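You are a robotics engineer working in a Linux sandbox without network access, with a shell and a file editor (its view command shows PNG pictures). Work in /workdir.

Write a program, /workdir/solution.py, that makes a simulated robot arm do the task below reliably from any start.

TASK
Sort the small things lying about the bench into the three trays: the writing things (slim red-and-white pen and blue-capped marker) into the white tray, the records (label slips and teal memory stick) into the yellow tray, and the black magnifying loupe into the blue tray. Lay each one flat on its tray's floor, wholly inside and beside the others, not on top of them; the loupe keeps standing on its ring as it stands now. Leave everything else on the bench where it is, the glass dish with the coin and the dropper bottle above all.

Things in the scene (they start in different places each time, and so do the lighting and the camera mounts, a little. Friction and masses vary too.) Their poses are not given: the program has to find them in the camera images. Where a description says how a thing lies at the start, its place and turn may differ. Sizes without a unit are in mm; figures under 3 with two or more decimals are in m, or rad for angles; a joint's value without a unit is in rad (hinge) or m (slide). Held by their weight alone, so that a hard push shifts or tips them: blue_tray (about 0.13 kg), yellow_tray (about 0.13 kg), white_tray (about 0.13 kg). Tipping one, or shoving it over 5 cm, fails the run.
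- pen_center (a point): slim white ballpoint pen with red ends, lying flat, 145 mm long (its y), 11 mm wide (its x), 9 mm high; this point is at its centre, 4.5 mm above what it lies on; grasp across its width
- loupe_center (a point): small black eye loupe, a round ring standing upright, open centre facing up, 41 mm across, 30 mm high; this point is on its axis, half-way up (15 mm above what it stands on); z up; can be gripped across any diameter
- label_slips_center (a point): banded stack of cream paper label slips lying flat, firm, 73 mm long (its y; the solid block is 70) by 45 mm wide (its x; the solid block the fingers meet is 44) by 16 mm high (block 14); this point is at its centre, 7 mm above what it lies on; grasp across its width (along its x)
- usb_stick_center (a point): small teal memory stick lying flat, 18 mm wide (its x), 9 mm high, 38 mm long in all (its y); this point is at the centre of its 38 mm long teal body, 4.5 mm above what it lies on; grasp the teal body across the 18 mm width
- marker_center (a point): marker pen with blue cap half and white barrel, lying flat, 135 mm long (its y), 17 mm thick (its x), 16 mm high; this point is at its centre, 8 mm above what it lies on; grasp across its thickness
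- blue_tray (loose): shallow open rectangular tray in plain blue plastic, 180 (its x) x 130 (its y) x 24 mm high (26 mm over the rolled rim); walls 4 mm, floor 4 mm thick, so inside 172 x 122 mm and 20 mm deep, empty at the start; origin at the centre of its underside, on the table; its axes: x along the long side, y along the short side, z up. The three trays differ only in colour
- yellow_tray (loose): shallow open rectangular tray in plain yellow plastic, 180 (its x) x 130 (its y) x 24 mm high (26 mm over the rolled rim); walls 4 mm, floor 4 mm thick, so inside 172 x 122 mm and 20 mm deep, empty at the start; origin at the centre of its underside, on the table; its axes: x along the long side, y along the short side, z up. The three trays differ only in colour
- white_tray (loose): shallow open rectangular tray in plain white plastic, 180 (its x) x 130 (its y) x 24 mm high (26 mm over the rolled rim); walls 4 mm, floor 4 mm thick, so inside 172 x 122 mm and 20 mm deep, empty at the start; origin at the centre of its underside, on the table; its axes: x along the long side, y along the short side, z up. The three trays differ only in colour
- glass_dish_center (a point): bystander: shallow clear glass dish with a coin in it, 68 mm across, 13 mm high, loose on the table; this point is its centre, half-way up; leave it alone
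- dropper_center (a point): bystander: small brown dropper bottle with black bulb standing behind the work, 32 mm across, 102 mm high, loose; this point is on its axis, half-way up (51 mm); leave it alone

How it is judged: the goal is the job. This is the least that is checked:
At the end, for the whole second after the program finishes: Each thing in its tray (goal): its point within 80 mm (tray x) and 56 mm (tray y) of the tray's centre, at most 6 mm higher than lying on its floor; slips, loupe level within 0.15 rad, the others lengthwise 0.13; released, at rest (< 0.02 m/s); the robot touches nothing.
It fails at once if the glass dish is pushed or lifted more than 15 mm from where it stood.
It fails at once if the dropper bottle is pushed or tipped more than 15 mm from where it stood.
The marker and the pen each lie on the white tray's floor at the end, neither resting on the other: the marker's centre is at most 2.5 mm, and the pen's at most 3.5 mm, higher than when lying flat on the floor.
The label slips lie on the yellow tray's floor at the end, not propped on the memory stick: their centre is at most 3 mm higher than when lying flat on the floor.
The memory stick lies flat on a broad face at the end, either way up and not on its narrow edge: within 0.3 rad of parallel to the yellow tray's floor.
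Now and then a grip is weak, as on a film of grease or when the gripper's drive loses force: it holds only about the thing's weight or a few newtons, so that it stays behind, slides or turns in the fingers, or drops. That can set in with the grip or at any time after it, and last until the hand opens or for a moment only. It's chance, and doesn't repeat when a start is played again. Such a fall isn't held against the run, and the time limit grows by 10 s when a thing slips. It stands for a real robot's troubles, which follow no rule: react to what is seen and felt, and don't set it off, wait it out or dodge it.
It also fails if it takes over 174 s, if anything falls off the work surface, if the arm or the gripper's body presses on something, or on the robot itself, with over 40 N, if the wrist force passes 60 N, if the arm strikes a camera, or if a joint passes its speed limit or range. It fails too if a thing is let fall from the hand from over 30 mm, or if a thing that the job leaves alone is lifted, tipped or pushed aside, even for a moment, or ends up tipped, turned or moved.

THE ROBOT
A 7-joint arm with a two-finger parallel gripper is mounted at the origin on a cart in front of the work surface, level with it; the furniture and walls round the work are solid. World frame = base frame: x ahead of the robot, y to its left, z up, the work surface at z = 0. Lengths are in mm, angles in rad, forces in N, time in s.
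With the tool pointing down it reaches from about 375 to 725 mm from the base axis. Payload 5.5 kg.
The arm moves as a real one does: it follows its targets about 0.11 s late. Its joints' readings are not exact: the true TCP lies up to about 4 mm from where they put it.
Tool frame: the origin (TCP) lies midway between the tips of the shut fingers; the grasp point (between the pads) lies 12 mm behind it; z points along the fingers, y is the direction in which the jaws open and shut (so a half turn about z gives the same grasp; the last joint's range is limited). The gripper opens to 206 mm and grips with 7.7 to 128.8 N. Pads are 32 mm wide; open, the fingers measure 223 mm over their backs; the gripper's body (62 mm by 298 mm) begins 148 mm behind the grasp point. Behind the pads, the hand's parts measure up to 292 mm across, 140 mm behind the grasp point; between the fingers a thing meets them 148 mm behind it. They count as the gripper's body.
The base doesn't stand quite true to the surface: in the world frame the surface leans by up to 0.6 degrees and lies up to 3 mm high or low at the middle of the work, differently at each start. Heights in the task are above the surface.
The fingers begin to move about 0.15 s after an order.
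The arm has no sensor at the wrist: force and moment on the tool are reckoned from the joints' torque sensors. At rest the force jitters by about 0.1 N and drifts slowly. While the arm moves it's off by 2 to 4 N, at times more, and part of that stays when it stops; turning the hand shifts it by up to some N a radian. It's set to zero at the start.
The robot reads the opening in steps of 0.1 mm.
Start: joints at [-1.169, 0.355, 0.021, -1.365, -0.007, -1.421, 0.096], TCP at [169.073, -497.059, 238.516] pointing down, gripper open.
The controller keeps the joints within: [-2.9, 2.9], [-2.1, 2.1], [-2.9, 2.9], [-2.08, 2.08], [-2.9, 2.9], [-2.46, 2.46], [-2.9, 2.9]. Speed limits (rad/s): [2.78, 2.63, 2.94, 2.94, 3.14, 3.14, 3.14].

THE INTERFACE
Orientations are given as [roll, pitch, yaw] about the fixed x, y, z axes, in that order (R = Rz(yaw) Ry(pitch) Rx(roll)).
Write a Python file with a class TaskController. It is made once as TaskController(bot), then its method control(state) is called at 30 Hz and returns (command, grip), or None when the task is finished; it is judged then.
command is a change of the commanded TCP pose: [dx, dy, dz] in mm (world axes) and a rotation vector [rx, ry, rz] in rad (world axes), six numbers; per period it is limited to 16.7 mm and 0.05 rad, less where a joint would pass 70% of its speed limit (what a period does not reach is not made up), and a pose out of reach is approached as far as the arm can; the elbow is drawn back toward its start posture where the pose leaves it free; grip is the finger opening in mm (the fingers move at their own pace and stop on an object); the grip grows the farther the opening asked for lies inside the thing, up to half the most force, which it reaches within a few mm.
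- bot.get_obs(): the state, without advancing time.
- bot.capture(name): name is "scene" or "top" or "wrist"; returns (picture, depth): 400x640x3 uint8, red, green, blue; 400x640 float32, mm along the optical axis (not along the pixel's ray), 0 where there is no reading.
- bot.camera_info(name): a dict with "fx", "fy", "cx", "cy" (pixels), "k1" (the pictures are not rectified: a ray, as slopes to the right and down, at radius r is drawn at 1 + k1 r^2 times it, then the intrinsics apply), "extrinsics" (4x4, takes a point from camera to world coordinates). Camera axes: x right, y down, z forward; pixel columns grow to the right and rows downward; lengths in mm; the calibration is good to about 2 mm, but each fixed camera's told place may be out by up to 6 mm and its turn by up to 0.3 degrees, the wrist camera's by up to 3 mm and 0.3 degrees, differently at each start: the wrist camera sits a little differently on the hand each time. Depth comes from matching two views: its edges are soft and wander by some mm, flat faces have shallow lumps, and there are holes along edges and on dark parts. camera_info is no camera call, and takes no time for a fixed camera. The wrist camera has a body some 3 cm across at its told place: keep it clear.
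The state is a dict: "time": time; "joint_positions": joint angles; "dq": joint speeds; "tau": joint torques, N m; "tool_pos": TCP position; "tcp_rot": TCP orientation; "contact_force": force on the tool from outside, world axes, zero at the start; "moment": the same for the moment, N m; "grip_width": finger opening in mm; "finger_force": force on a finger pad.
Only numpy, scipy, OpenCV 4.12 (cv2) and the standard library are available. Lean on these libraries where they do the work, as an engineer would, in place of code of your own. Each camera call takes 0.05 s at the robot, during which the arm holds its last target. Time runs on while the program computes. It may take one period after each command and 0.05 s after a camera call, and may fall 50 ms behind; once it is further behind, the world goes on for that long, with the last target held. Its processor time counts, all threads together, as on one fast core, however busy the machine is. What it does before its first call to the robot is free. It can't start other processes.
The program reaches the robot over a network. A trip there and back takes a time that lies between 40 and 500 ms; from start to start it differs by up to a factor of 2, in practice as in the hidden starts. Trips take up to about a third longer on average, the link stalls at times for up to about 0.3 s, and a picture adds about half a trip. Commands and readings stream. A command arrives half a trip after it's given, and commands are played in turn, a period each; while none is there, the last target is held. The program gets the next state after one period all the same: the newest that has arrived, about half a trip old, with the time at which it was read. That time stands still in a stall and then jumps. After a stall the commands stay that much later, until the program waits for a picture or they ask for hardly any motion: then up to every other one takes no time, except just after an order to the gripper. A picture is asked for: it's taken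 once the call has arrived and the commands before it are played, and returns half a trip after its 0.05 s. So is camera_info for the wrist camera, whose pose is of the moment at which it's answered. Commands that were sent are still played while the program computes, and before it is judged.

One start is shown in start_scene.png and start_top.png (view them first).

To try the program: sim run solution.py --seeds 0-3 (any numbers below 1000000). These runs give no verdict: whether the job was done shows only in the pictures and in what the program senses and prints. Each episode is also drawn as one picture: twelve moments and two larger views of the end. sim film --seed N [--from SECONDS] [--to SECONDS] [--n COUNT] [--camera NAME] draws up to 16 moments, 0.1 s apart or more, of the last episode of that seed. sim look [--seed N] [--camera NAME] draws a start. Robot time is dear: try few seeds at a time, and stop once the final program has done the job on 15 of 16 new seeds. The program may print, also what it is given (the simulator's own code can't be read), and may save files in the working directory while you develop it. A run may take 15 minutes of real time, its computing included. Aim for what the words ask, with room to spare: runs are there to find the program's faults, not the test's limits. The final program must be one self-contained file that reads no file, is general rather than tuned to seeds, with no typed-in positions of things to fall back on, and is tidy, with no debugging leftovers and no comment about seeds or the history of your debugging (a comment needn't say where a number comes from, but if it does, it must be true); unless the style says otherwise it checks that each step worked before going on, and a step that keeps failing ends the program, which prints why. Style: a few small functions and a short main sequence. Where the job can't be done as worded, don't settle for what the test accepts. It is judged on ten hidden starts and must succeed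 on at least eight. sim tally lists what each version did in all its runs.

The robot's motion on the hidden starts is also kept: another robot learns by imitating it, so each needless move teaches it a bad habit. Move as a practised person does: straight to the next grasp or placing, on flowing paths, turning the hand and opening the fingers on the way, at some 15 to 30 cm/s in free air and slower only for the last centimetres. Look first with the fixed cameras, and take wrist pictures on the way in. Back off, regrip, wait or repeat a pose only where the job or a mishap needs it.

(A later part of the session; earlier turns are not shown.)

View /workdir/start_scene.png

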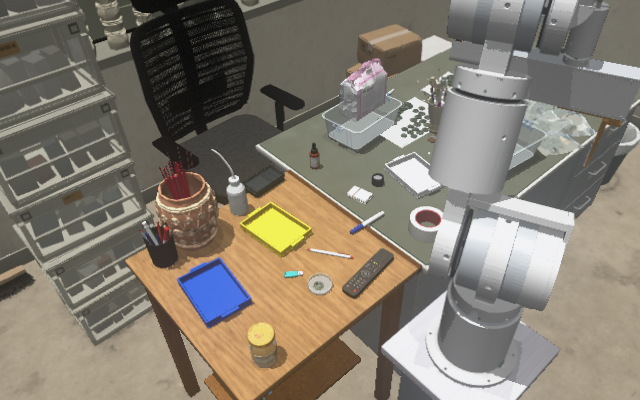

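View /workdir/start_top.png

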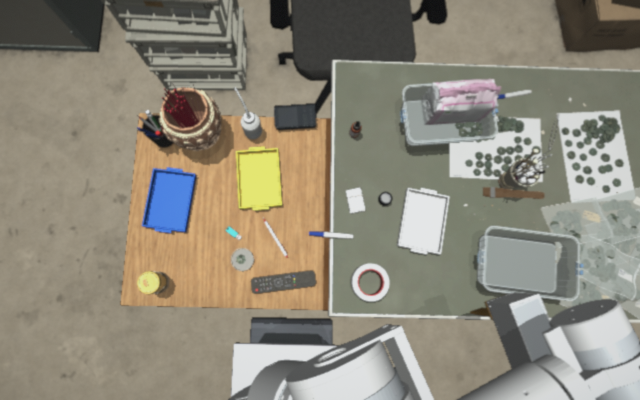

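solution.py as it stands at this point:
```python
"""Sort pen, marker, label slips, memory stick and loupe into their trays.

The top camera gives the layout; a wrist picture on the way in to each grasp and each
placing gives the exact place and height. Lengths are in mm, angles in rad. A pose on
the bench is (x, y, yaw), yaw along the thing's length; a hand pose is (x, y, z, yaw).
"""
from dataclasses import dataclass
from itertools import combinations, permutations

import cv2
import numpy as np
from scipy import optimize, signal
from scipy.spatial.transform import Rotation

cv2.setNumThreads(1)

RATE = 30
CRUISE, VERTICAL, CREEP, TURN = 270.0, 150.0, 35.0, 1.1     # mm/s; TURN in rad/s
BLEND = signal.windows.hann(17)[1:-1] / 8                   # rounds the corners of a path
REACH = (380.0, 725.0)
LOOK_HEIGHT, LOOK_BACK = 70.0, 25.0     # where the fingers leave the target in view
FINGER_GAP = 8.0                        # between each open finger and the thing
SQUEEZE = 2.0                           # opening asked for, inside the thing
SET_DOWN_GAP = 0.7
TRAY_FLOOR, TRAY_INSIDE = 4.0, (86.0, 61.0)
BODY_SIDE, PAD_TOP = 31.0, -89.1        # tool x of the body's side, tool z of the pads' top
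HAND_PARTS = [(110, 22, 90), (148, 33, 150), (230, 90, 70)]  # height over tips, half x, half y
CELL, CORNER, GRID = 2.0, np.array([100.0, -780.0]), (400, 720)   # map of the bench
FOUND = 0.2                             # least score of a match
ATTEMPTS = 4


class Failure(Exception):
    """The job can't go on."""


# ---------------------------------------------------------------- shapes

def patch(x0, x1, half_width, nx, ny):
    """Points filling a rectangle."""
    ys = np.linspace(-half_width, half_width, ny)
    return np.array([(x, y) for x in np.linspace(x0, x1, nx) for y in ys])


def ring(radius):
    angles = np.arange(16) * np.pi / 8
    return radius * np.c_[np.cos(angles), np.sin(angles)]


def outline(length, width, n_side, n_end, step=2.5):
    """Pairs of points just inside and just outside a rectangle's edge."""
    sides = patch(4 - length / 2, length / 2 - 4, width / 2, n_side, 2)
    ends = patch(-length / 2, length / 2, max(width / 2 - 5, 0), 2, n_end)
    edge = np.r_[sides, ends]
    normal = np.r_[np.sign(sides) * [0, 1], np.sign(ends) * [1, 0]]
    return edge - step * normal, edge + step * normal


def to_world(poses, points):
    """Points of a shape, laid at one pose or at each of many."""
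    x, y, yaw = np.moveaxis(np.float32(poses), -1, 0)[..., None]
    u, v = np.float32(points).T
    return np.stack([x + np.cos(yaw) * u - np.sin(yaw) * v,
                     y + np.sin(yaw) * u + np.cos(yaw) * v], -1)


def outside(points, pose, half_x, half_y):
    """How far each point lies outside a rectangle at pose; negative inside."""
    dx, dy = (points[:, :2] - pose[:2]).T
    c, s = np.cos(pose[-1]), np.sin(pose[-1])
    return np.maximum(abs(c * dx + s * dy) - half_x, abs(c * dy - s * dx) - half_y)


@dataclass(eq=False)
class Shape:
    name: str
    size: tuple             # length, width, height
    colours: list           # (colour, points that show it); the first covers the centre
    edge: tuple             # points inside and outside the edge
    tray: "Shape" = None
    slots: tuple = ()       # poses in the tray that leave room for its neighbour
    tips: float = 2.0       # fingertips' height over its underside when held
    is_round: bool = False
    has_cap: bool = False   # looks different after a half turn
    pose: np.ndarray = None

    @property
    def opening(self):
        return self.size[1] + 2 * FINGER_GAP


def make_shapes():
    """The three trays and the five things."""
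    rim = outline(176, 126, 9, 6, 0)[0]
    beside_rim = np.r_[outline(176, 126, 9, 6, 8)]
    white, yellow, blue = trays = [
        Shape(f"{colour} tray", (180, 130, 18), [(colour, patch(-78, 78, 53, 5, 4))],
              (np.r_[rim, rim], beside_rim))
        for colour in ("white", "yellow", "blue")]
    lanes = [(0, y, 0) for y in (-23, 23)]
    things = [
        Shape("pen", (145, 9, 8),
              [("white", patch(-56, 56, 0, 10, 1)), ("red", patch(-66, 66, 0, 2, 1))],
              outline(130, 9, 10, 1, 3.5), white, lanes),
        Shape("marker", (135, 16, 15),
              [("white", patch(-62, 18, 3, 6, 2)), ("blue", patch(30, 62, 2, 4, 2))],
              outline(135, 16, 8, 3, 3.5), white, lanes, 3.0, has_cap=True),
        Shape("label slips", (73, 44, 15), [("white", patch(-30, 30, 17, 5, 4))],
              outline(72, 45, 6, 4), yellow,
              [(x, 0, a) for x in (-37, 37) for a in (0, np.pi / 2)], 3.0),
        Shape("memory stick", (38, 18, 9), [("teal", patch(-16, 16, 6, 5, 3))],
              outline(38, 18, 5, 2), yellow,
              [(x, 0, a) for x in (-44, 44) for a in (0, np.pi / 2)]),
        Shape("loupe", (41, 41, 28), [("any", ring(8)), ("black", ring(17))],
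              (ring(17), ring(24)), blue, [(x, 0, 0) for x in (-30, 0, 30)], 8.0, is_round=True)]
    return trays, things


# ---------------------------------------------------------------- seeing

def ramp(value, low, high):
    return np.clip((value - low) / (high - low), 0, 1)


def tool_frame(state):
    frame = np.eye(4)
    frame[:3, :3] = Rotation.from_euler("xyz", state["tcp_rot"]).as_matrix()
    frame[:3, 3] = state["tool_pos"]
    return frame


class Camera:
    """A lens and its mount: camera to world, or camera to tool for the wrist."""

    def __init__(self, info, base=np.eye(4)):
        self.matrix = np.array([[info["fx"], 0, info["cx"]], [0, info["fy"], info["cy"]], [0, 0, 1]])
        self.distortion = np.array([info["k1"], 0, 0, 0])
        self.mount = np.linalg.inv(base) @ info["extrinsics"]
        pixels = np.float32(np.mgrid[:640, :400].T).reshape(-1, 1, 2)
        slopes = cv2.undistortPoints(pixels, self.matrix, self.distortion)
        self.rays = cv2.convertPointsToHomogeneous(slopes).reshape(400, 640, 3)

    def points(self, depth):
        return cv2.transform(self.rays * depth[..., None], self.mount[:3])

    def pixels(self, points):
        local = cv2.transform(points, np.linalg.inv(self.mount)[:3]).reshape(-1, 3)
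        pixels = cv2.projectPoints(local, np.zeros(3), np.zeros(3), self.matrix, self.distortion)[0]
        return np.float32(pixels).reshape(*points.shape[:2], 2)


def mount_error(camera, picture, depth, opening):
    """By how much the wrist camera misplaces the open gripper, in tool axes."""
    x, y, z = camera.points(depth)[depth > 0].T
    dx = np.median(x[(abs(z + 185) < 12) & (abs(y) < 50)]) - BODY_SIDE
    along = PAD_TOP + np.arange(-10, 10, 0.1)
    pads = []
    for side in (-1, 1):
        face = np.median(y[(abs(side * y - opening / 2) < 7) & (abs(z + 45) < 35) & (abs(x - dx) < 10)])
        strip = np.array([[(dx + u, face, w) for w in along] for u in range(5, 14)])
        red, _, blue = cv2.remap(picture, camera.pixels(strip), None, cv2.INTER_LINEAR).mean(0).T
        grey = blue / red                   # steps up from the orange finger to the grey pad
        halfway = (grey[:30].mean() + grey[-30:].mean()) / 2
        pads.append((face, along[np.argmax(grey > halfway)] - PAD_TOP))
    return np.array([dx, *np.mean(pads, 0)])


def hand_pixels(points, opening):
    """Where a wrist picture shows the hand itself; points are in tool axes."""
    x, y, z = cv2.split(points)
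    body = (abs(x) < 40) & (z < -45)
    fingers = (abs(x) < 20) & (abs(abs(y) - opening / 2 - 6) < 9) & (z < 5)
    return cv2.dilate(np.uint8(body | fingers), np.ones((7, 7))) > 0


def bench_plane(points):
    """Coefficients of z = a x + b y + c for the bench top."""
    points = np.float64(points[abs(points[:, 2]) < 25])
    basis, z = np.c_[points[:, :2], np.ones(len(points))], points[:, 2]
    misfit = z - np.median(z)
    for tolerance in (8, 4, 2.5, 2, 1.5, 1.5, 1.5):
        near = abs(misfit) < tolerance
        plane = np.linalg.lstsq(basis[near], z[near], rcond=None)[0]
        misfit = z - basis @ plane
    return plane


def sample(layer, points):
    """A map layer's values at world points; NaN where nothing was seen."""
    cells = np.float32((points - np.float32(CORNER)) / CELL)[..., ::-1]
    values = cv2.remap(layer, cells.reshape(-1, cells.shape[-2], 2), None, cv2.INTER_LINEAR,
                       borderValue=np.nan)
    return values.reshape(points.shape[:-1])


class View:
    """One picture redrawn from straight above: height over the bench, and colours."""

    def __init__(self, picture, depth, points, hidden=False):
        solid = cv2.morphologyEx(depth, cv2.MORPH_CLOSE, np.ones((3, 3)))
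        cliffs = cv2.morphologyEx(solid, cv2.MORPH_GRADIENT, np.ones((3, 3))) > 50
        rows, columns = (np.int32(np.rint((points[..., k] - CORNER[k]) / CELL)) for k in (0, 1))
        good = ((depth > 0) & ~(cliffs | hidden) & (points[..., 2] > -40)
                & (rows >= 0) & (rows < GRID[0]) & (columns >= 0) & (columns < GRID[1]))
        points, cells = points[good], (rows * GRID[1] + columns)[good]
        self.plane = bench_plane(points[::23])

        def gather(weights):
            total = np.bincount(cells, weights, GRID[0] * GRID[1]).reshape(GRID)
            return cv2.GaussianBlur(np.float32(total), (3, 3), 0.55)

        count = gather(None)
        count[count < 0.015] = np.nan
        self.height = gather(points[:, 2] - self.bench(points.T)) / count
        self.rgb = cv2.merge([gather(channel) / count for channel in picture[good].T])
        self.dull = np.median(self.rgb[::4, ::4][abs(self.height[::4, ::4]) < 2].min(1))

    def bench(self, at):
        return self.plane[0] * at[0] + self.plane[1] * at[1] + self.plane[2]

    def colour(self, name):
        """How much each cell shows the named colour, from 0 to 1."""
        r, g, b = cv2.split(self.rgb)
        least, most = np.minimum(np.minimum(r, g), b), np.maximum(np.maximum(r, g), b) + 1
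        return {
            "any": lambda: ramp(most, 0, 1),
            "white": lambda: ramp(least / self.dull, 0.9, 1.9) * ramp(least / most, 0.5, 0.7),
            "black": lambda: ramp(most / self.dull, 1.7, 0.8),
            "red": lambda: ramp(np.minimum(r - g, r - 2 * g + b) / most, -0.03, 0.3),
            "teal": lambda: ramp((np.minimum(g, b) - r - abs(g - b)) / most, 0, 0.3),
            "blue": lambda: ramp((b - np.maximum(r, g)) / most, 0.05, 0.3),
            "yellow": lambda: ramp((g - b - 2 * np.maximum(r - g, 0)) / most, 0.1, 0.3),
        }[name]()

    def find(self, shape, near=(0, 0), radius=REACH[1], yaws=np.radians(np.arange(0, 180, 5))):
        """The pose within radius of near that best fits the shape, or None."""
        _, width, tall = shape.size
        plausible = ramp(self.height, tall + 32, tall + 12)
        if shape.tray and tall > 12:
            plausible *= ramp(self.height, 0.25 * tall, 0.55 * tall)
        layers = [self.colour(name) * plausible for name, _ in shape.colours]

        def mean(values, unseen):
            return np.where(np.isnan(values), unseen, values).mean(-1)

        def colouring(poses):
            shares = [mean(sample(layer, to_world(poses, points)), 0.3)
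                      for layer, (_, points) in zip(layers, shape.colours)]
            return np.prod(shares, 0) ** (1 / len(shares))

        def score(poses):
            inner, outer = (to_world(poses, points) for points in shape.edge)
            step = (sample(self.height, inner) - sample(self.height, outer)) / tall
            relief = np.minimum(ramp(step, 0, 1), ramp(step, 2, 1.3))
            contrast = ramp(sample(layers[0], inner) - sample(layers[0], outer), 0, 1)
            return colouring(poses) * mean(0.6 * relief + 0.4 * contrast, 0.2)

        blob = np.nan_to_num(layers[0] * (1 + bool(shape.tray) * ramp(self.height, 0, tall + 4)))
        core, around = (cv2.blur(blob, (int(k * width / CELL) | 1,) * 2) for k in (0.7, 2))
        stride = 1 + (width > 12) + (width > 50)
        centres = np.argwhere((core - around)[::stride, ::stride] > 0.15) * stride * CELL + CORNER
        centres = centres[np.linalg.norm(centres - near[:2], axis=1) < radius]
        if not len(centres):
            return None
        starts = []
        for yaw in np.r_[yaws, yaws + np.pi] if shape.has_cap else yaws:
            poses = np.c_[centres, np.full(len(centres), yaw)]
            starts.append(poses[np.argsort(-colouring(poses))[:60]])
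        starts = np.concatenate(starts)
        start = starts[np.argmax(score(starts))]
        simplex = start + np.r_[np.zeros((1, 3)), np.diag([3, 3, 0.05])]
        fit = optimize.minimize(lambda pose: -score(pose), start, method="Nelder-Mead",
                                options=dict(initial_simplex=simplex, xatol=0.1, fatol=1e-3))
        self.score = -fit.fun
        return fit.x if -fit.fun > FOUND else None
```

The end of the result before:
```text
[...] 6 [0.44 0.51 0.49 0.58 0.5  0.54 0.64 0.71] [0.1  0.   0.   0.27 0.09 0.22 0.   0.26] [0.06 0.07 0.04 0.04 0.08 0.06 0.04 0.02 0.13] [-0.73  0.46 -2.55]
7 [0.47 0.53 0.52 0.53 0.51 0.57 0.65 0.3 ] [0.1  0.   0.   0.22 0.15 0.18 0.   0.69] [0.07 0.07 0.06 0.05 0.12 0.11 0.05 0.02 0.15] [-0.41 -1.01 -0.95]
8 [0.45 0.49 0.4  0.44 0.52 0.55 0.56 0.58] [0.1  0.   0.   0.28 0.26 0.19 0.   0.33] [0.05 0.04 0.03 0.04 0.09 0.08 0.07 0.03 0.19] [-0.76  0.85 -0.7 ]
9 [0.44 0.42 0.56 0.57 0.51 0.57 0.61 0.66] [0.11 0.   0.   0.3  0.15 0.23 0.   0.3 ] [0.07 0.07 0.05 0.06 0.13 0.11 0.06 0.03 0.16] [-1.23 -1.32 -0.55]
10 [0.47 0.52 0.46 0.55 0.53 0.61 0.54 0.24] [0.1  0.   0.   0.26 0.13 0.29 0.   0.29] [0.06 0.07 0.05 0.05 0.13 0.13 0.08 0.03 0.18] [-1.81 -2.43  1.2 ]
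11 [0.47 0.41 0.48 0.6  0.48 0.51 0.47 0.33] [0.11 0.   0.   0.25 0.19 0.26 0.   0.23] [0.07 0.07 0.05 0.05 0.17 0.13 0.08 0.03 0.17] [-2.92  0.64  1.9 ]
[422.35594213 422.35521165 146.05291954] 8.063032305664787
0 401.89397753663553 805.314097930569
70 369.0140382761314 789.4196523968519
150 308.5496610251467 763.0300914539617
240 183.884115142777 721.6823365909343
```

```bash
cd /workdir; grep -c "class Arm" solution.py; python3 - <<'E'
s=open('solution.py').read()
s=s.replace('''        starts = []
        for yaw in np.r_[yaws, yaws + np.pi] if shape.has_cap else yaws:
''','''        yaws = [0] if shape.is_round else np.r_[yaws, yaws + np.pi] if shape.has_cap else yaws
        starts = []
        for yaw in yaws:
''').replace("[:60]])","[:2400 // len(yaws)]])")
s=s.replace("REACH = (380.0, 725.0)","REACH = (385.0, 760.0)").replace("FOUND = 0.2 ","FOUND = 0.3 ")
s+='''
    def refine(self, shape):
        """Correct the pose of a shape that is about where it was believed; False if it isn't."""
        pose = self.find(shape, shape.pose, 35, shape.pose[2] + np.linspace(-0.3, 0.3, 9))
        if pose is not None:
            shape.pose = pose
        return pose is not None

    def level(self, pose, points):
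        """The median height of an area, or 0 if it is hidden."""
        heights = sample(self.height, to_world(pose, points))
        return np.nanmedian(heights) if np.isfinite(heights).any() else 0.0

    def underside(self, thing, along=0.0):
        """How high over the bench the thing lies, at a place along its length."""
        return self.level(thing.pose, patch(along - 10, along + 10, 0, 9, 1)) - thing.size[2]


# ---------------------------------------------------------------- planning

def wrap(angle, period=2 * np.pi):
    return (angle + period / 2) % period - period / 2


def bearing(point):
    return np.arctan2(point[1], point[0])


def within_reach(xy):
    radius = np.linalg.norm(xy, axis=-1, keepdims=True)
    return xy * np.clip(radius, *REACH) / radius


def corners(thing):
    length, width, _ = thing.size
    return to_world(thing.pose, patch(-length / 2, length / 2, width / 2, 15, 2))


def offset_poses(pose, offsets):
    return [np.r_[to_world(pose, [(x, y)])[0], pose[2] + turn] for x, y, turn in offsets]


def best_order(things, start):
    """The shortest round in which no thing is left lying in the way of another's grasp."""
    blocked = {(a, b): outside(corners(b), a.pose, 20, a.opening / 2 + 14).min() < 0
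               for a, b in permutations(things, 2)}

    def cost(order):
        origins = [start] + [thing.tray.pose for thing in order]
        return (sum(np.linalg.norm(thing.pose[:2] - origin[:2]) for thing, origin in zip(order, origins))
                + 1000 * sum(blocked[pair] for pair in combinations(order, 2)))

    return min(permutations(things), key=cost)


def best_hand_pose(options, costs, yaw_now, obstacles, boxes):
    """Of the options, each either way round, the one with room for the hand and least turning.

    boxes are the spaces needed besides the hand's upper parts: (height, half x, half y)."""
    close = obstacles[np.linalg.norm(obstacles[:, :2] - options[0][:2], axis=1) < 250]
    needs = [(close[close[:, 2] > height], half_x, half_y, margin)
             for parts, margin in ((boxes, 3), (HAND_PARTS, 15)) for height, half_x, half_y in parts]
    ranked = []
    for pose, cost in zip(options, costs):
        cost += sum(margin - outside(points, pose, half_x, half_y).min(initial=margin)
                    for points, half_x, half_y, margin in needs)
        cost += np.linalg.norm(pose[:2] - within_reach(pose[:2]))
        for twist in wrap(pose[2] - bearing(pose) + np.array([0, np.pi])):
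            yaw = bearing(pose) + twist
            strain = 0.4 * abs(twist) + 20 * max(abs(twist) - 2.3, 0)
            ranked.append((cost + abs(yaw - yaw_now) + strain, *pose[:2], yaw))
    return np.array(min(ranked)[1:])


def grasp_pose(thing, hand, obstacles, floor=0.0):
    if thing.is_round:
        offsets = [(0, 0, hand[3] - thing.pose[2] + turn) for turn in np.arange(12) * np.pi / 12]
    else:
        offsets = [(x * thing.size[0], 0, 0) for x in np.linspace(-0.24, 0.24, 13)]
    others = obstacles[outside(obstacles, thing.pose, thing.size[0] / 2 + 18, thing.size[1] / 2) > 5]
    return best_hand_pose(offset_poses(thing.pose, offsets), [0.1 * abs(x) for x, _, _ in offsets],
                          hand[3], others, [(floor + 5, 16, thing.opening / 2 + 9)])


def slot_pose(thing, hand, obstacles):
    slots = offset_poses(thing.tray.pose, thing.slots)
    boxes = [(TRAY_FLOOR + 5, 16, thing.opening / 2 + 9),
             (TRAY_FLOOR + 5, thing.size[0] / 2, thing.size[1] / 2)]
    return best_hand_pose(slots, [np.linalg.norm(slot[:2] - hand[:2]) / 100 for slot in slots],
                          hand[3], obstacles, boxes)


def is_sorted(thing, view):
    """Whether the thing lies flat on its tray's floor, wholly inside."""
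    return (outside(corners(thing), thing.tray.pose, *TRAY_INSIDE).max() < 3 + 8 * thing.is_round
            and abs(view.underside(thing) - TRAY_FLOOR) < 3)


# ---------------------------------------------------------------- acting

class TaskController:
    """Methods that move the robot are generators, yielding one command a period."""

    def __init__(self, bot):
        self.bot = bot
        self.trays, self.things = make_shapes()
        self.heights = np.zeros(GRID, np.float32)
        self.state = bot.get_obs()
        self.hand = np.r_[self.state["tool_pos"], self.state["tcp_rot"][2]]     # as commanded
        self.home = self.hand.copy()
        self.grip = self.state["grip_width"]
        self.top = Camera(bot.camera_info("top"))
        self.wrist = Camera(bot.camera_info("wrist"), tool_frame(self.state))
        self.commands = self.main()

    def control(self, state):
        self.state = state
        try:
            return next(self.commands, None)
        except Failure as reason:
            print("Stopped:", reason)
            return None

    def main(self):
        self.wrist.mount[:3, 3] -= mount_error(self.wrist, *self.bot.capture("wrist"), self.grip)
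        view = self.top_view()
        for shape in self.trays + self.things:
            shape.pose = view.find(shape)
            if shape.pose is None:
                raise Failure(f"can't see the {shape.name}")
        for thing in best_order(self.things, self.hand):
            yield from self.sort(thing)
        yield from self.follow([self.above(LOOK_HEIGHT)])
        print("All five things are in their trays.")

    def sort(self, thing):
        for _ in range(ATTEMPTS):
            view = yield from self.approach(thing)
            if is_sorted(thing, view):
                return
            held_at = yield from self.pick(thing, view)
            if held_at is not None and (yield from self.place(thing, held_at)):
                return
        yield from self.follow([self.above(LOOK_HEIGHT)])
        raise Failure(f"the {thing.name} is not in its tray after {ATTEMPTS} attempts")

    def approach(self, thing):
        """Come over the thing and see exactly how it lies."""
        for _ in range(ATTEMPTS):
            yield from self.travel(grasp_pose(thing, self.hand, self.obstacles()), grip=thing.opening)
            view = yield from self.wrist_view()
            if view.refine(thing):
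                if outside(thing.pose[None], thing.tray.pose, *TRAY_INSIDE)[0] < 20:
                    view.refine(thing.tray)
                return view
            yield from self.search(thing, view)
        raise Failure(f"can't make out the {thing.name} from close by")

    def search(self, thing, view):
        """Find a thing that has strayed: in this view, from higher up, or with the arm aside."""
        pose = view.find(thing, thing.pose, 200)
        if pose is None:
            yield from self.follow([self.above(220)])
            pose = (yield from self.wrist_view()).find(thing, thing.pose, 250)
        if pose is None:
            yield from self.travel(self.home[[0, 1, 3]], height=self.home[2])
            pose = self.top_view().find(thing)
        if pose is None:
            raise Failure(f"can't find the {thing.name} lying as it should any more")
        thing.pose = pose

    def pick(self, thing, view):
        """Grip the thing; returns how far its centre lies along tool x, or None if it isn't held."""
        pose = grasp_pose(thing, self.hand, self.obstacles(), max(view.underside(thing), 0))
        shift = pose[:2] - thing.pose[:2]
        underside = view.underside(thing, shift @ [np.cos(thing.pose[2]), np.sin(thing.pose[2])])
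        landing = [view.level(pose, patch(-14, 14, 3, 8, 3) + [0, side * (thing.opening / 2 + 4)])
                   for side in (-1, 1)]
        floor = max(0, underside - 1.5, *landing)
        yield from self.descend(pose, view.bench(pose) + floor + thing.tips)
        self.grip = thing.size[1] - SQUEEZE
        yield from self.wait(1.5, self.holding)
        if not self.holding():
            print(f"No hold on the {thing.name}.")
            yield from self.release(thing)
            return None
        self.forget(thing)
        return -shift @ [np.cos(pose[2]), np.sin(pose[2])]

    def place(self, thing, held_at):
        """Carry the thing to its tray and set it down; returns whether it lies right."""
        def lost():
            if self.holding():
                thing.pose = np.r_[self.state["tool_pos"][:2], self.state["tcp_rot"][2]]
            return not self.holding()

        slot = slot_pose(thing, self.hand, self.obstacles())
        yield from self.travel(slot, stop=lost)
        if not lost():
            view = yield from self.wrist_view(thing)
        if lost():
            print(f"The {thing.name} slipped from the fingers.")
            return False
        if not view.refine(thing.tray):
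            raise Failure(f"can't make out the {thing.tray.name} from close by")
        thing.pose = slot_pose(thing, np.insert(slot, 2, 0), self.obstacles())
        pose, = offset_poses(thing.pose, [(-held_at, 0, 0)])
        yield from self.descend(pose, view.bench(pose) + TRAY_FLOOR + SET_DOWN_GAP + thing.tips)
        yield from self.release(thing)
        view = yield from self.wrist_view()
        if view.refine(thing) and is_sorted(thing, view):
            return True
        print(f"The {thing.name} may not lie right; looking again.")
        return False

    def holding(self):
        return self.state["finger_force"] > 3

    def release(self, thing):
        self.grip = thing.opening
        yield from self.wait(0.25)

    # pictures and the obstacle map

    def top_view(self):
        picture, depth = self.bot.capture("top")
        points = self.top.points(depth)
        arm = np.r_[self.hand[:2] / 2, bearing(self.hand)]
        near_arm = outside(points.reshape(-1, 3), arm, np.linalg.norm(arm[:2]), 0) < 200
        hidden = near_arm.reshape(depth.shape) & (points[..., 2] > 120)
        return self.remember(View(picture, depth, points, hidden))

    def wrist_view(self, held=None):
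        yield from self.wait(0.13)          # the arm catches up with its target
        picture, depth = self.bot.capture("wrist")
        self.state = self.bot.get_obs()
        points = self.wrist.points(depth)
        hidden = hand_pixels(points, self.state["grip_width"], held is not None)
        return self.remember(View(picture, depth, cv2.transform(points, tool_frame(self.state)[:3]), hidden))

    def remember(self, view):
        np.copyto(self.heights, view.height, where=np.isfinite(view.height))
        return view

    def forget(self, thing):
        cells = np.argwhere(self.heights > 5)
        own = outside(cells * CELL + CORNER, thing.pose, thing.size[0] / 2, thing.size[1] / 2) < 4
        self.heights[tuple(cells[own].T)] = 0

    def obstacles(self):
        """(x, y, height) of all that stands on the bench."""
        raised = self.heights > 5
        return np.c_[np.argwhere(raised) * CELL + CORNER, self.heights[raised]]

    # motion

    def above(self, z):
        """A leg of a path, straight up to z."""
        return np.r_[self.hand[:2], max(z, self.hand[2]), self.hand[3]], VERTICAL

    def travel(self, pose, height=LOOK_HEIGHT, grip=None, stop=None):
        """Rise, and cross over what lies between to where the wrist camera sees pose."""
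        goal = to_world(pose, [(-LOOK_BACK, 0)])[0]
        track = np.c_[within_reach(np.linspace(self.hand[:2], goal, 20)),
                      np.linspace(self.hand[3], pose[2], 20)]
        tall = self.obstacles()
        tall = tall[tall[:, 2] > 35]
        needed = np.array([tall[outside(tall, at, 75, 45) < 10, 2].max(initial=0) + 25 for at in track])
        along = np.linspace(0, np.linalg.norm(goal - self.hand[:2]), 20)
        heights = np.maximum(np.linspace(max(self.hand[2], LOOK_HEIGHT), height, 20),
                             (needed - 0.4 * abs(along - along[:, None])).max(1))
        legs = [self.above(heights[0] - 10)]
        legs += [(np.insert(at, 2, z), CRUISE) for at, z in zip(track[1:], heights[1:])]
        yield from self.follow(legs, grip, stop)

    def descend(self, pose, z):
        """Line up over pose on the way down to z, the last part slowly."""
        yield from self.follow([(np.insert(pose, 2, z + rest), speed)
                                for rest, speed in ((42, VERTICAL), (8, VERTICAL), (0, CREEP))])

    def follow(self, legs, grip=None, stop=None):
        """Flow through legs of (hand pose, speed); grip is set once clear, stop() brakes."""
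        poses = np.array([self.hand] + [pose for pose, _ in legs])
        spans = [max(np.linalg.norm(change[:3]) / speed, abs(change[3]) / TURN, 1e-6)
                 for change, (_, speed) in zip(np.diff(poses, axis=0), legs)]
        ticks = np.cumsum([0] + spans) * RATE
        steps = np.diff([np.interp(np.arange(ticks[-1] + 1), ticks, axis) for axis in poses.T]).T
        steps = np.pad(steps, ((len(BLEND) - 1,) * 2, (0, 0)))
        for tick in range(len(steps) - len(BLEND) + 1):
            window = steps[tick:tick + len(BLEND)]
            if not window.any():
                return
            if stop and stop():
                steps[tick + len(BLEND):] = 0
            if grip and self.hand[2] > 45:
                self.grip = grip
            yield self.command(BLEND @ window)

    def wait(self, seconds, until=lambda: False):
        """Hold still, giving way upward if the hand presses on something."""
        for _ in range(round(seconds * RATE)):
            if until():
                return
            yield self.command(np.array([0, 0, 0.15 * (self.state["contact_force"][2] > 12), 0]))

    def command(self, step):
        self.hand = self.hand + step
        return np.r_[step[:3], 0, 0, step[3]], self.grip
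'''
s=s.replace('''def hand_pixels(points, opening):
    """Where a wrist picture shows the hand itself; points are in tool axes."""
    x, y, z = cv2.split(points)
    body = (abs(x) < 40) & (z < -45)
''','''def hand_pixels(points, opening, loaded):
    """Where a wrist picture shows the hand or its load; points are in tool axes."""
    x, y, z = cv2.split(points)
    body = (abs(x) < 40) & (z < -45)
    if loaded:
        body |= (abs(x) < 120) & (abs(y) < opening / 2 + 8) & (abs(z) < 35)
''')
open('solution.py','w').write(s)
E
python3 t1.py | head -12 | cut -c1-95
cat > devtail.py <<'E'

import pickle, os
_T=TaskController
_find=View.find
def find(self,shape,*a,**k):
    self.score=0; p=_find(self,shape,*a,**k); old=shape.pose; u=0
    if p is not None and shape.tray: shape.pose=p; u=self.underside(shape); shape.pose=old
    elif p is not None: u=self.level(p,patch(-60,60,40,9,9))
    say('  find',shape.name,'%.2f'%self.score,p,'d',None if old is None or p is None else p-old,'under %.1f'%u, 'bench %.1f'%self.bench(p) if p is not None else ''); return p
View.find=find
class Bot:
    def __init__(s,b,d): s.b=b; s.d=d; s.n=0
    def get_obs(s): return s.b.get_obs()
    def camera_info(s,n):
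        r=s.b.camera_info(n); pickle.dump((r,s.b.get_obs()),open(s.d+'/info_%s.pkl'%n,'wb')); return r
    def capture(s,n):
        r=s.b.capture(n); st=s.b.get_obs(); pickle.dump((n,r,st),open(s.d+'/p%02d.pkl'%s.n,'wb')); say('pic',s.n,n,'t %.2f'%st['time'],st['tool_pos'],'w %.1f f %.1f'%(st['grip_width'],st['finger_force'])); s.n+=1; return r
def say(*a): print(*a,file=F,flush=True)
class TaskController(_T):
    def __init__(s,bot):
        global F
        np.set_printoptions(precision=2,suppress=True)
        d='/workdir/runs/%d'%int(bot.camera_info('top')['extrinsics'][0][3]*1000); os.makedirs(d,exist_ok=True); print(d)
        F=open(d+'/log.txt','w'); s.L=open(d+'/trace.txt','w')
        super().__init__(Bot(bot,d))
    def control(s,st):
        s.L.write(' '.join('%.2f'%v for v in [st['time'],*s.hand,s.grip,*st['tool_pos'],st['grip_width'],st['finger_force'],*st['contact_force'],*st['joint_positions']])+'\n'); s.L.flush()
        return super().control(st)
    def descend(s,pose,z,*a,**k):
        say('descend',pose,'%.1f'%z,'from',s.hand); return (yield from super().descend(pose,z,*a,**k))
E
cat > probetail.py <<'E'
    def sort(s,thing):
        if thing.name not in ('loupe','memory stick'): return
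        v=yield from s.approach(thing); pose=grasp_pose(thing,s.hand,s.obstacles())
        yield from s.descend(pose,v.bench(pose)+2.5); yield from s.wait(.3)
        v2=yield from s.wrist_view()
        while s.state['finger_force']<.3 and s.hand[2]>v.bench(pose)-4: yield s.command(np.array([0,0,-.05,0]))
        print(thing.name,'touch-seen %.2f low %.2f'%(s.state['tool_pos'][2]-v.bench(pose),s.state['tool_pos'][2]-v2.bench(pose)),s.wrist.mount[:3,3])
E
cat solution.py devtail.py probetail.py > probe.py; sim run probe.py --seeds 2,5,6,7,11
```

```text
0
0 [0.44 0.47 0.48 0.6  0.57 0.58 0.48 0.65] [0.14 0.   0.   0.21 0.22 0.18 0.   0.3 ] [0.08 0.0
1 [0.46 0.46 0.52 0.5  0.54 0.56 0.52 0.6 ] [0.13 0.05 0.   0.22 0.15 0.18 0.   0.32] [0.07 0.0
2 [0.49 0.44 0.48 0.5  0.57 0.57 0.63 0.6 ] [0.14 0.04 0.   0.28 0.16 0.17 0.   0.3 ] [0.07 0.0
3 [0.45 0.4  0.5  0.51 0.53 0.58 0.57 0.55] [0.1  0.   0.   0.29 0.11 0.28 0.   0.35] [0.07 0.0
4 [0.49 0.53 0.49 0.56 0.58 0.58 0.51 0.61] [0.08 0.05 0.   0.3  0.13 0.2  0.   0.25] [0.05 0.0
5 [0.47 0.39 0.52 0.54 0.57 0.6  0.54 0.71] [0.11 0.   0.   0.28 0.13 0.23 0.   0.3 ] [0.07 0.0
6 [0.44 0.51 0.49 0.58 0.5  0.54 0.64 0.72] [0.1  0.   0.   0.27 0.09 0.22 0.   0.28] [0.07 0.0
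7 [0.47 0.53 0.52 0.53 0.51 0.57 0.65 0.69] [0.1  0.   0.   0.22 0.15 0.18 0.   0.3 ] [0.07 0.0
8 [0.45 0.49 0.4  0.44 0.52 0.55 0.56 0.58] [0.1  0.   0.   0.28 0.26 0.19 0.   0.31] [0.06 0.0
9 [0.44 0.42 0.56 0.57 0.51 0.57 0.61 0.66] [0.11 0.   0.   0.3  0.15 0.23 0.07 0.3 ] [0.04 0.0
10 [0.47 0.52 0.46 0.55 0.53 0.61 0.54 0.48] [0.14 0.   0.   0.26 0.13 0.29 0.   0.28] [0.05 0.
11 [0.47 0.41 0.48 0.6  0.48 0.51 0.47 0.61] [0.16 0.   0.   0.25 0.21 0.26 0.   0.31] [0.08 0.
seed 2: ran (17.65 s, 0.58 s of it while the program computed)
  peaks (forces smoothed over 0.04 s; joint_speed as a share of its limit): {'wrist_N': 14.21, 'joint_speed': 0.18}
  printed:
    /workdir/runs/323008
    memory stick touch-seen 1.15 low 0.65 [  71.41   14.93 -257.06]
    loupe touch-seen 1.35 low 1.13 [  71.41   14.93 -257.06]
    All five things are in their trays.
seed 5: stopped at 12.26 s: the arm or the gripper's body pressed on something with over 40 N (gripper body/arm wrist3 on clay_jar_c2) (12.26 s, 0.51 s of it while the program computed)
  peaks (forces smoothed over 0.04 s; joint_speed as a share of its limit): {'wrist_N': 56.83, 'joint_speed': 0.17}
  printed:
    /workdir/runs/316022
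    loupe touch-seen 0.84 low 1.07 [  67.     14.66 -257.32]
seed 6: ran (14.75 s, 0.48 s of it while the program computed)
  peaks (forces smoothed over 0.04 s; joint_speed as a share of its limit): {'wrist_N': 10.78, 'joint_speed': 0.27}
  printed:
    /workdir/runs/333363
    loupe touch-seen 1.08 low 1.01 [  69.45   14.56 -253.91]
    memory stick touch-seen 3.06 low 1.28 [  69.45   14.56 -253.91]
    All five things are in their trays.
seed 7: ran (16.52 s, 0.47 s of it while the program computed)
  peaks (forces smoothed over 0.04 s; joint_speed as a share of its limit): {'wrist_N': 13.81, 'joint_speed': 0.31}
  printed:
    /workdir/runs/334176
    loupe touch-seen 0.59 low 0.21 [  69.14   16.07 -255.42]
    memory stick touch-seen 1.80 low -2.04 [  69.14   16.07 -255.42]
    All five things are in their trays.
seed 11: ran (16.5 s, 0.57 s of it while the program computed)
  peaks (forces smoothed over 0.04 s; joint_speed as a share of its limit): {'wrist_N': 21.67, 'joint_speed': 0.32}
  printed:
    /workdir/runs/311456
    memory stick touch-seen 1.97 low 1.25 [  71.63   14.4  -258.12]
    loupe touch-seen 3.84 low 1.49 [  71.63   14.4  -258.12]
    All five things are in their trays.
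seed 2 drawn, picture: /workdir/pics/film_20_2.png
seed 5 drawn, picture: /workdir/pics/film_20_5.png
seed 6 drawn, picture: /workdir/pics/film_20_6.png
seed 7 drawn, picture: /workdir/pics/film_20_7.png
seed 11 drawn, picture: /workdir/pics/film_20_11.png
5 run
```

```bash
cd /workdir; cat runs/316022/log.txt; tail -3 runs/316022/trace.txt; tail -n +11 runs/311456/log.txt;tail -n +11 runs/334176/log.txt; awk '$1>9.5&&$1<13.5' runs/311456/trace.txt | cut -d' ' -f1-9 | awk 'NR%2'; sim film --seed 5 --from 11.6 --n 2
```

View /workdir/pics/film_20_5.png

```text
pic 0 wrist t 0.49 [ 169.15 -497.08  238.42] w 205.5 f 0.0
pic 1 top t 0.88 [ 169.15 -497.07  238.41] w 205.5 f 0.0
  find white tray 0.49 [624.72  70.39   3.03] d None under 2.7 bench -5.2
  find yellow tray 0.48 [569.31 332.38   2.95] d None under 4.5 bench -3.7
  find blue tray 0.47 [ 568.28 -435.03    3.05] d None under 2.8 bench -8.1
  find pen 0.57 [ 563.8  -144.2     1.16] d None under -2.2 bench -6.4
  find marker 0.51 [451.52 157.18   4.25] d None under 1.9 bench -4.6
  find label slips 0.56 [ 652.85 -191.62    1.91] d None under -3.4 bench -6.7
  find memory stick 0.38 [620.58 190.71   2.34] d None under 0.6 bench -4.5
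  find loupe 0.63 [ 557.81 -316.07   -0.02] d None under -3.5 bench -7.4
pic 2 wrist t 4.09 [ 549.63 -293.02   71.06] w 57.0 f 0.0
  find loupe 0.90 [ 554.   -314.14    0.  ] d [-3.81  1.93  0.03] under -3.0 bench -5.0
descend [ 554.   -314.14   -1.24] -2.5 from [ 549.76 -292.4    70.     -1.24]
pic 3 wrist t 6.20 [ 553.05 -314.31   -2.66] w 57.0 f 0.0
pic 4 wrist t 11.40 [597.24 212.45  70.79] w 34.0 f 0.0
  find memory stick 0.85 [617.87 184.26   2.29] d [-2.71 -6.45 -0.05] under 0.1 bench -0.9
descend [611.87 191.13  -0.85] 1.6 from [596.81 215.18  70.    -0.8 ]
12.07 611.83 191.20 19.51 -0.85 34.00 600.59 208.49 60.61 34.03 0.00 -0.93 0.72 0.97 0.32 0.68 0.16 -1.33 -0.11 -1.15 1.30
12.10 611.87 191.14 15.97 -0.85 34.00 602.00 207.19 58.35 34.03 0.00 -0.56 0.82 1.14 0.32 0.68 0.15 -1.33 -0.11 -1.14 1.30
12.13 611.87 191.13 12.87 -0.85 34.00 604.03 205.02 55.06 34.03 0.00 0.08 -0.21 1.23 0.31 0.69 0.15 -1.33 -0.11 -1.13 1.30
pic 2 wrist t 5.52 [586.74 122.63  71.3 ] w 34.0 f 0.0
  find memory stick 0.85 [604.96 129.5    0.46] d [ 3.93 -1.19  0.1 ] under -0.0 bench -6.8
descend [604.96 129.5    0.46] -4.3 from [586.18 125.07  70.     0.36]
pic 3 wrist t 7.68 [605.23 128.95  -3.86] w 34.0 f 0.0
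pic 4 wrist t 11.66 [ 579.01 -250.74   71.11] w 57.0 f 0.0
  find loupe 0.86 [ 589.14 -223.85   -0.01] d [ 2.24  2.88 -0.12] under -2.7 bench -7.1
descend [ 589.14 -223.85    1.24] -4.6 from [ 578.84 -250.39   70.      1.24]
pic 5 wrist t 13.93 [ 588.56 -224.88   -3.22] w 57.0 f 7.3
pic 2 wrist t 4.02 [ 449.75 -151.98   71.3 ] w 57.0 f 0.0
  find loupe 0.87 [ 446.29 -174.48    0.  ] d [-6.04 -0.56  0.07] under -2.8 bench -1.6
descend [ 446.29 -174.48   -1.5 ] 0.9 from [ 450.68 -148.98   70.     -1.5 ]
pic 3 wrist t 6.03 [ 446.28 -174.92    1.12] w 57.0 f 0.0
pic 4 wrist t 10.80 [ 516.12 -154.19   71.26] w 34.0 f 0.0
  find memory stick 0.87 [ 532.2  -148.39    0.13] d [-8.17 -1.14 -0.05] under 0.3 bench -2.3
descend [ 532.2  -148.39    0.13] 0.2 from [ 515.79 -151.81   70.      0.18]
pic 5 wrist t 12.98 [ 532.57 -148.95    0.57] w 34.0 f 0.0
9.52 602.65 95.92 67.36 0.53 57.00 603.37 128.98 14.60
9.57 601.51 79.20 69.31 0.56 57.00 604.32 129.08 23.42
9.66 600.29 61.46 69.92 0.60 57.00 606.31 129.34 39.70
9.72 599.05 43.52 70.00 0.63 57.00 606.62 128.90 48.87
9.76 597.82 25.56 70.00 0.67 57.00 606.46 127.02 54.63
9.86 596.58 7.60 70.00 0.71 57.00 606.69 114.69 65.74
9.90 595.35 -10.35 70.00 0.75 57.00 607.67 106.45 69.43
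9.97 594.11 -28.31 70.00 0.78 57.00 608.11 89.92 73.22
10.02 592.88 -46.27 70.00 0.82 57.00 606.43 75.48 74.34
10.12 591.64 -64.23 70.00 0.86 57.00 600.51 45.43 74.08
10.18 590.41 -82.18 70.00 0.89 57.00 598.07 26.74 73.48
10.25 589.17 -100.14 70.00 0.93 57.00 596.64 8.88 73.18
10.31 587.94 -118.10 70.00 0.97 57.00 595.59 -6.46 73.11
10.38 586.70 -136.06 70.00 1.01 57.00 594.29 -26.03 73.12
10.46 585.47 -154.01 70.00 1.04 57.00 592.91 -45.49 73.09
10.50 584.23 -171.97 70.00 1.08 57.00 592.14 -56.27 73.02
10.58 583.00 -189.92 70.00 1.12 57.00 590.19 -78.56 72.95
10.64 581.79 -207.49 70.00 1.15 57.00 588.83 -94.27 73.16
10.72 580.70 -223.42 70.00 1.19 57.00 588.69 -114.54 74.33
10.78 579.82 -236.10 70.00 1.21 57.00 588.34 -132.67 75.31
10.85 579.25 -244.49 70.00 1.23 57.00 587.51 -150.76 75.78
10.92 578.95 -248.77 70.00 1.24 57.00 586.46 -168.80 75.84
10.97 578.86 -250.20 70.00 1.24 57.00 585.37 -184.54 75.76
11.05 578.84 -250.39 70.00 1.24 57.00 583.94 -204.45 75.66
11.11 578.84 -250.39 70.00 1.24 57.00 582.98 -219.02 75.63
11.18 578.84 -250.39 70.00 1.24 57.00 582.09 -234.89 75.63
11.79 578.88 -250.31 69.90 1.24 57.00 579.01 -251.09 70.80
11.85 579.10 -249.74 69.20 1.24 57.00 579.05 -251.11 70.75
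11.93 579.73 -248.12 67.21 1.24 57.00 579.06 -251.11 70.68
12.00 580.92 -245.05 63.44 1.24 57.00 579.04 -251.10 70.62
12.07 582.65 -240.57 57.89 1.24 57.00 579.02 -251.09 70.56
12.13 584.67 -235.37 50.91 1.24 57.00 578.94 -250.98 70.48
12.18 586.54 -230.56 42.99 1.24 57.00 578.82 -250.92 70.37
12.27 587.92 -227.00 34.43 1.24 57.00 578.25 -250.33 69.62
12.32 588.73 -224.92 25.49 1.24 57.00 578.12 -249.07 68.36
12.40 589.06 -224.06 16.87 1.24 57.00 582.06 -246.56 65.26
12.47 589.14 -223.86 9.45 1.24 57.00 585.26 -241.93 59.66
12.53 589.14 -223.85 3.83 1.24 57.00 586.40 -237.82 54.46
12.59 589.14 -223.85 0.06 1.24 57.00 587.42 -231.96 46.00
12.68 589.14 -223.85 -2.23 1.24 57.00 588.14 -225.94 34.24
12.72 589.14 -223.85 -3.54 1.24 57.00 588.45 -223.74 27.10
12.80 589.14 -223.85 -4.24 1.24 57.00 588.58 -222.53 17.00
12.87 589.14 -223.85 -4.51 1.24 57.00 588.29 -222.83 9.24
12.94 589.14 -223.85 -4.57 1.24 57.00 587.84 -223.72 2.69
12.99 589.14 -223.85 -4.57 1.24 57.00 587.76 -224.23 -0.19
13.04 589.14 -223.85 -4.57 1.24 57.00 587.94 -224.62 -1.99
13.11 589.14 -223.85 -4.57 1.24 57.00 588.53 -224.89 -3.10
13.11 589.14 -223.85 -4.57 1.24 57.00 588.53 -224.89 -3.10
13.26 589.14 -223.85 -4.42 1.24 57.00 588.57 -224.90 -3.21
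13.34 589.14 -223.85 -4.27 1.24 57.00 588.55 -224.90 -3.26
13.41 589.14 -223.85 -3.97 1.24 57.00 588.55 -224.89 -3.24
picture: /workdir/pics/part_0_5.png
```

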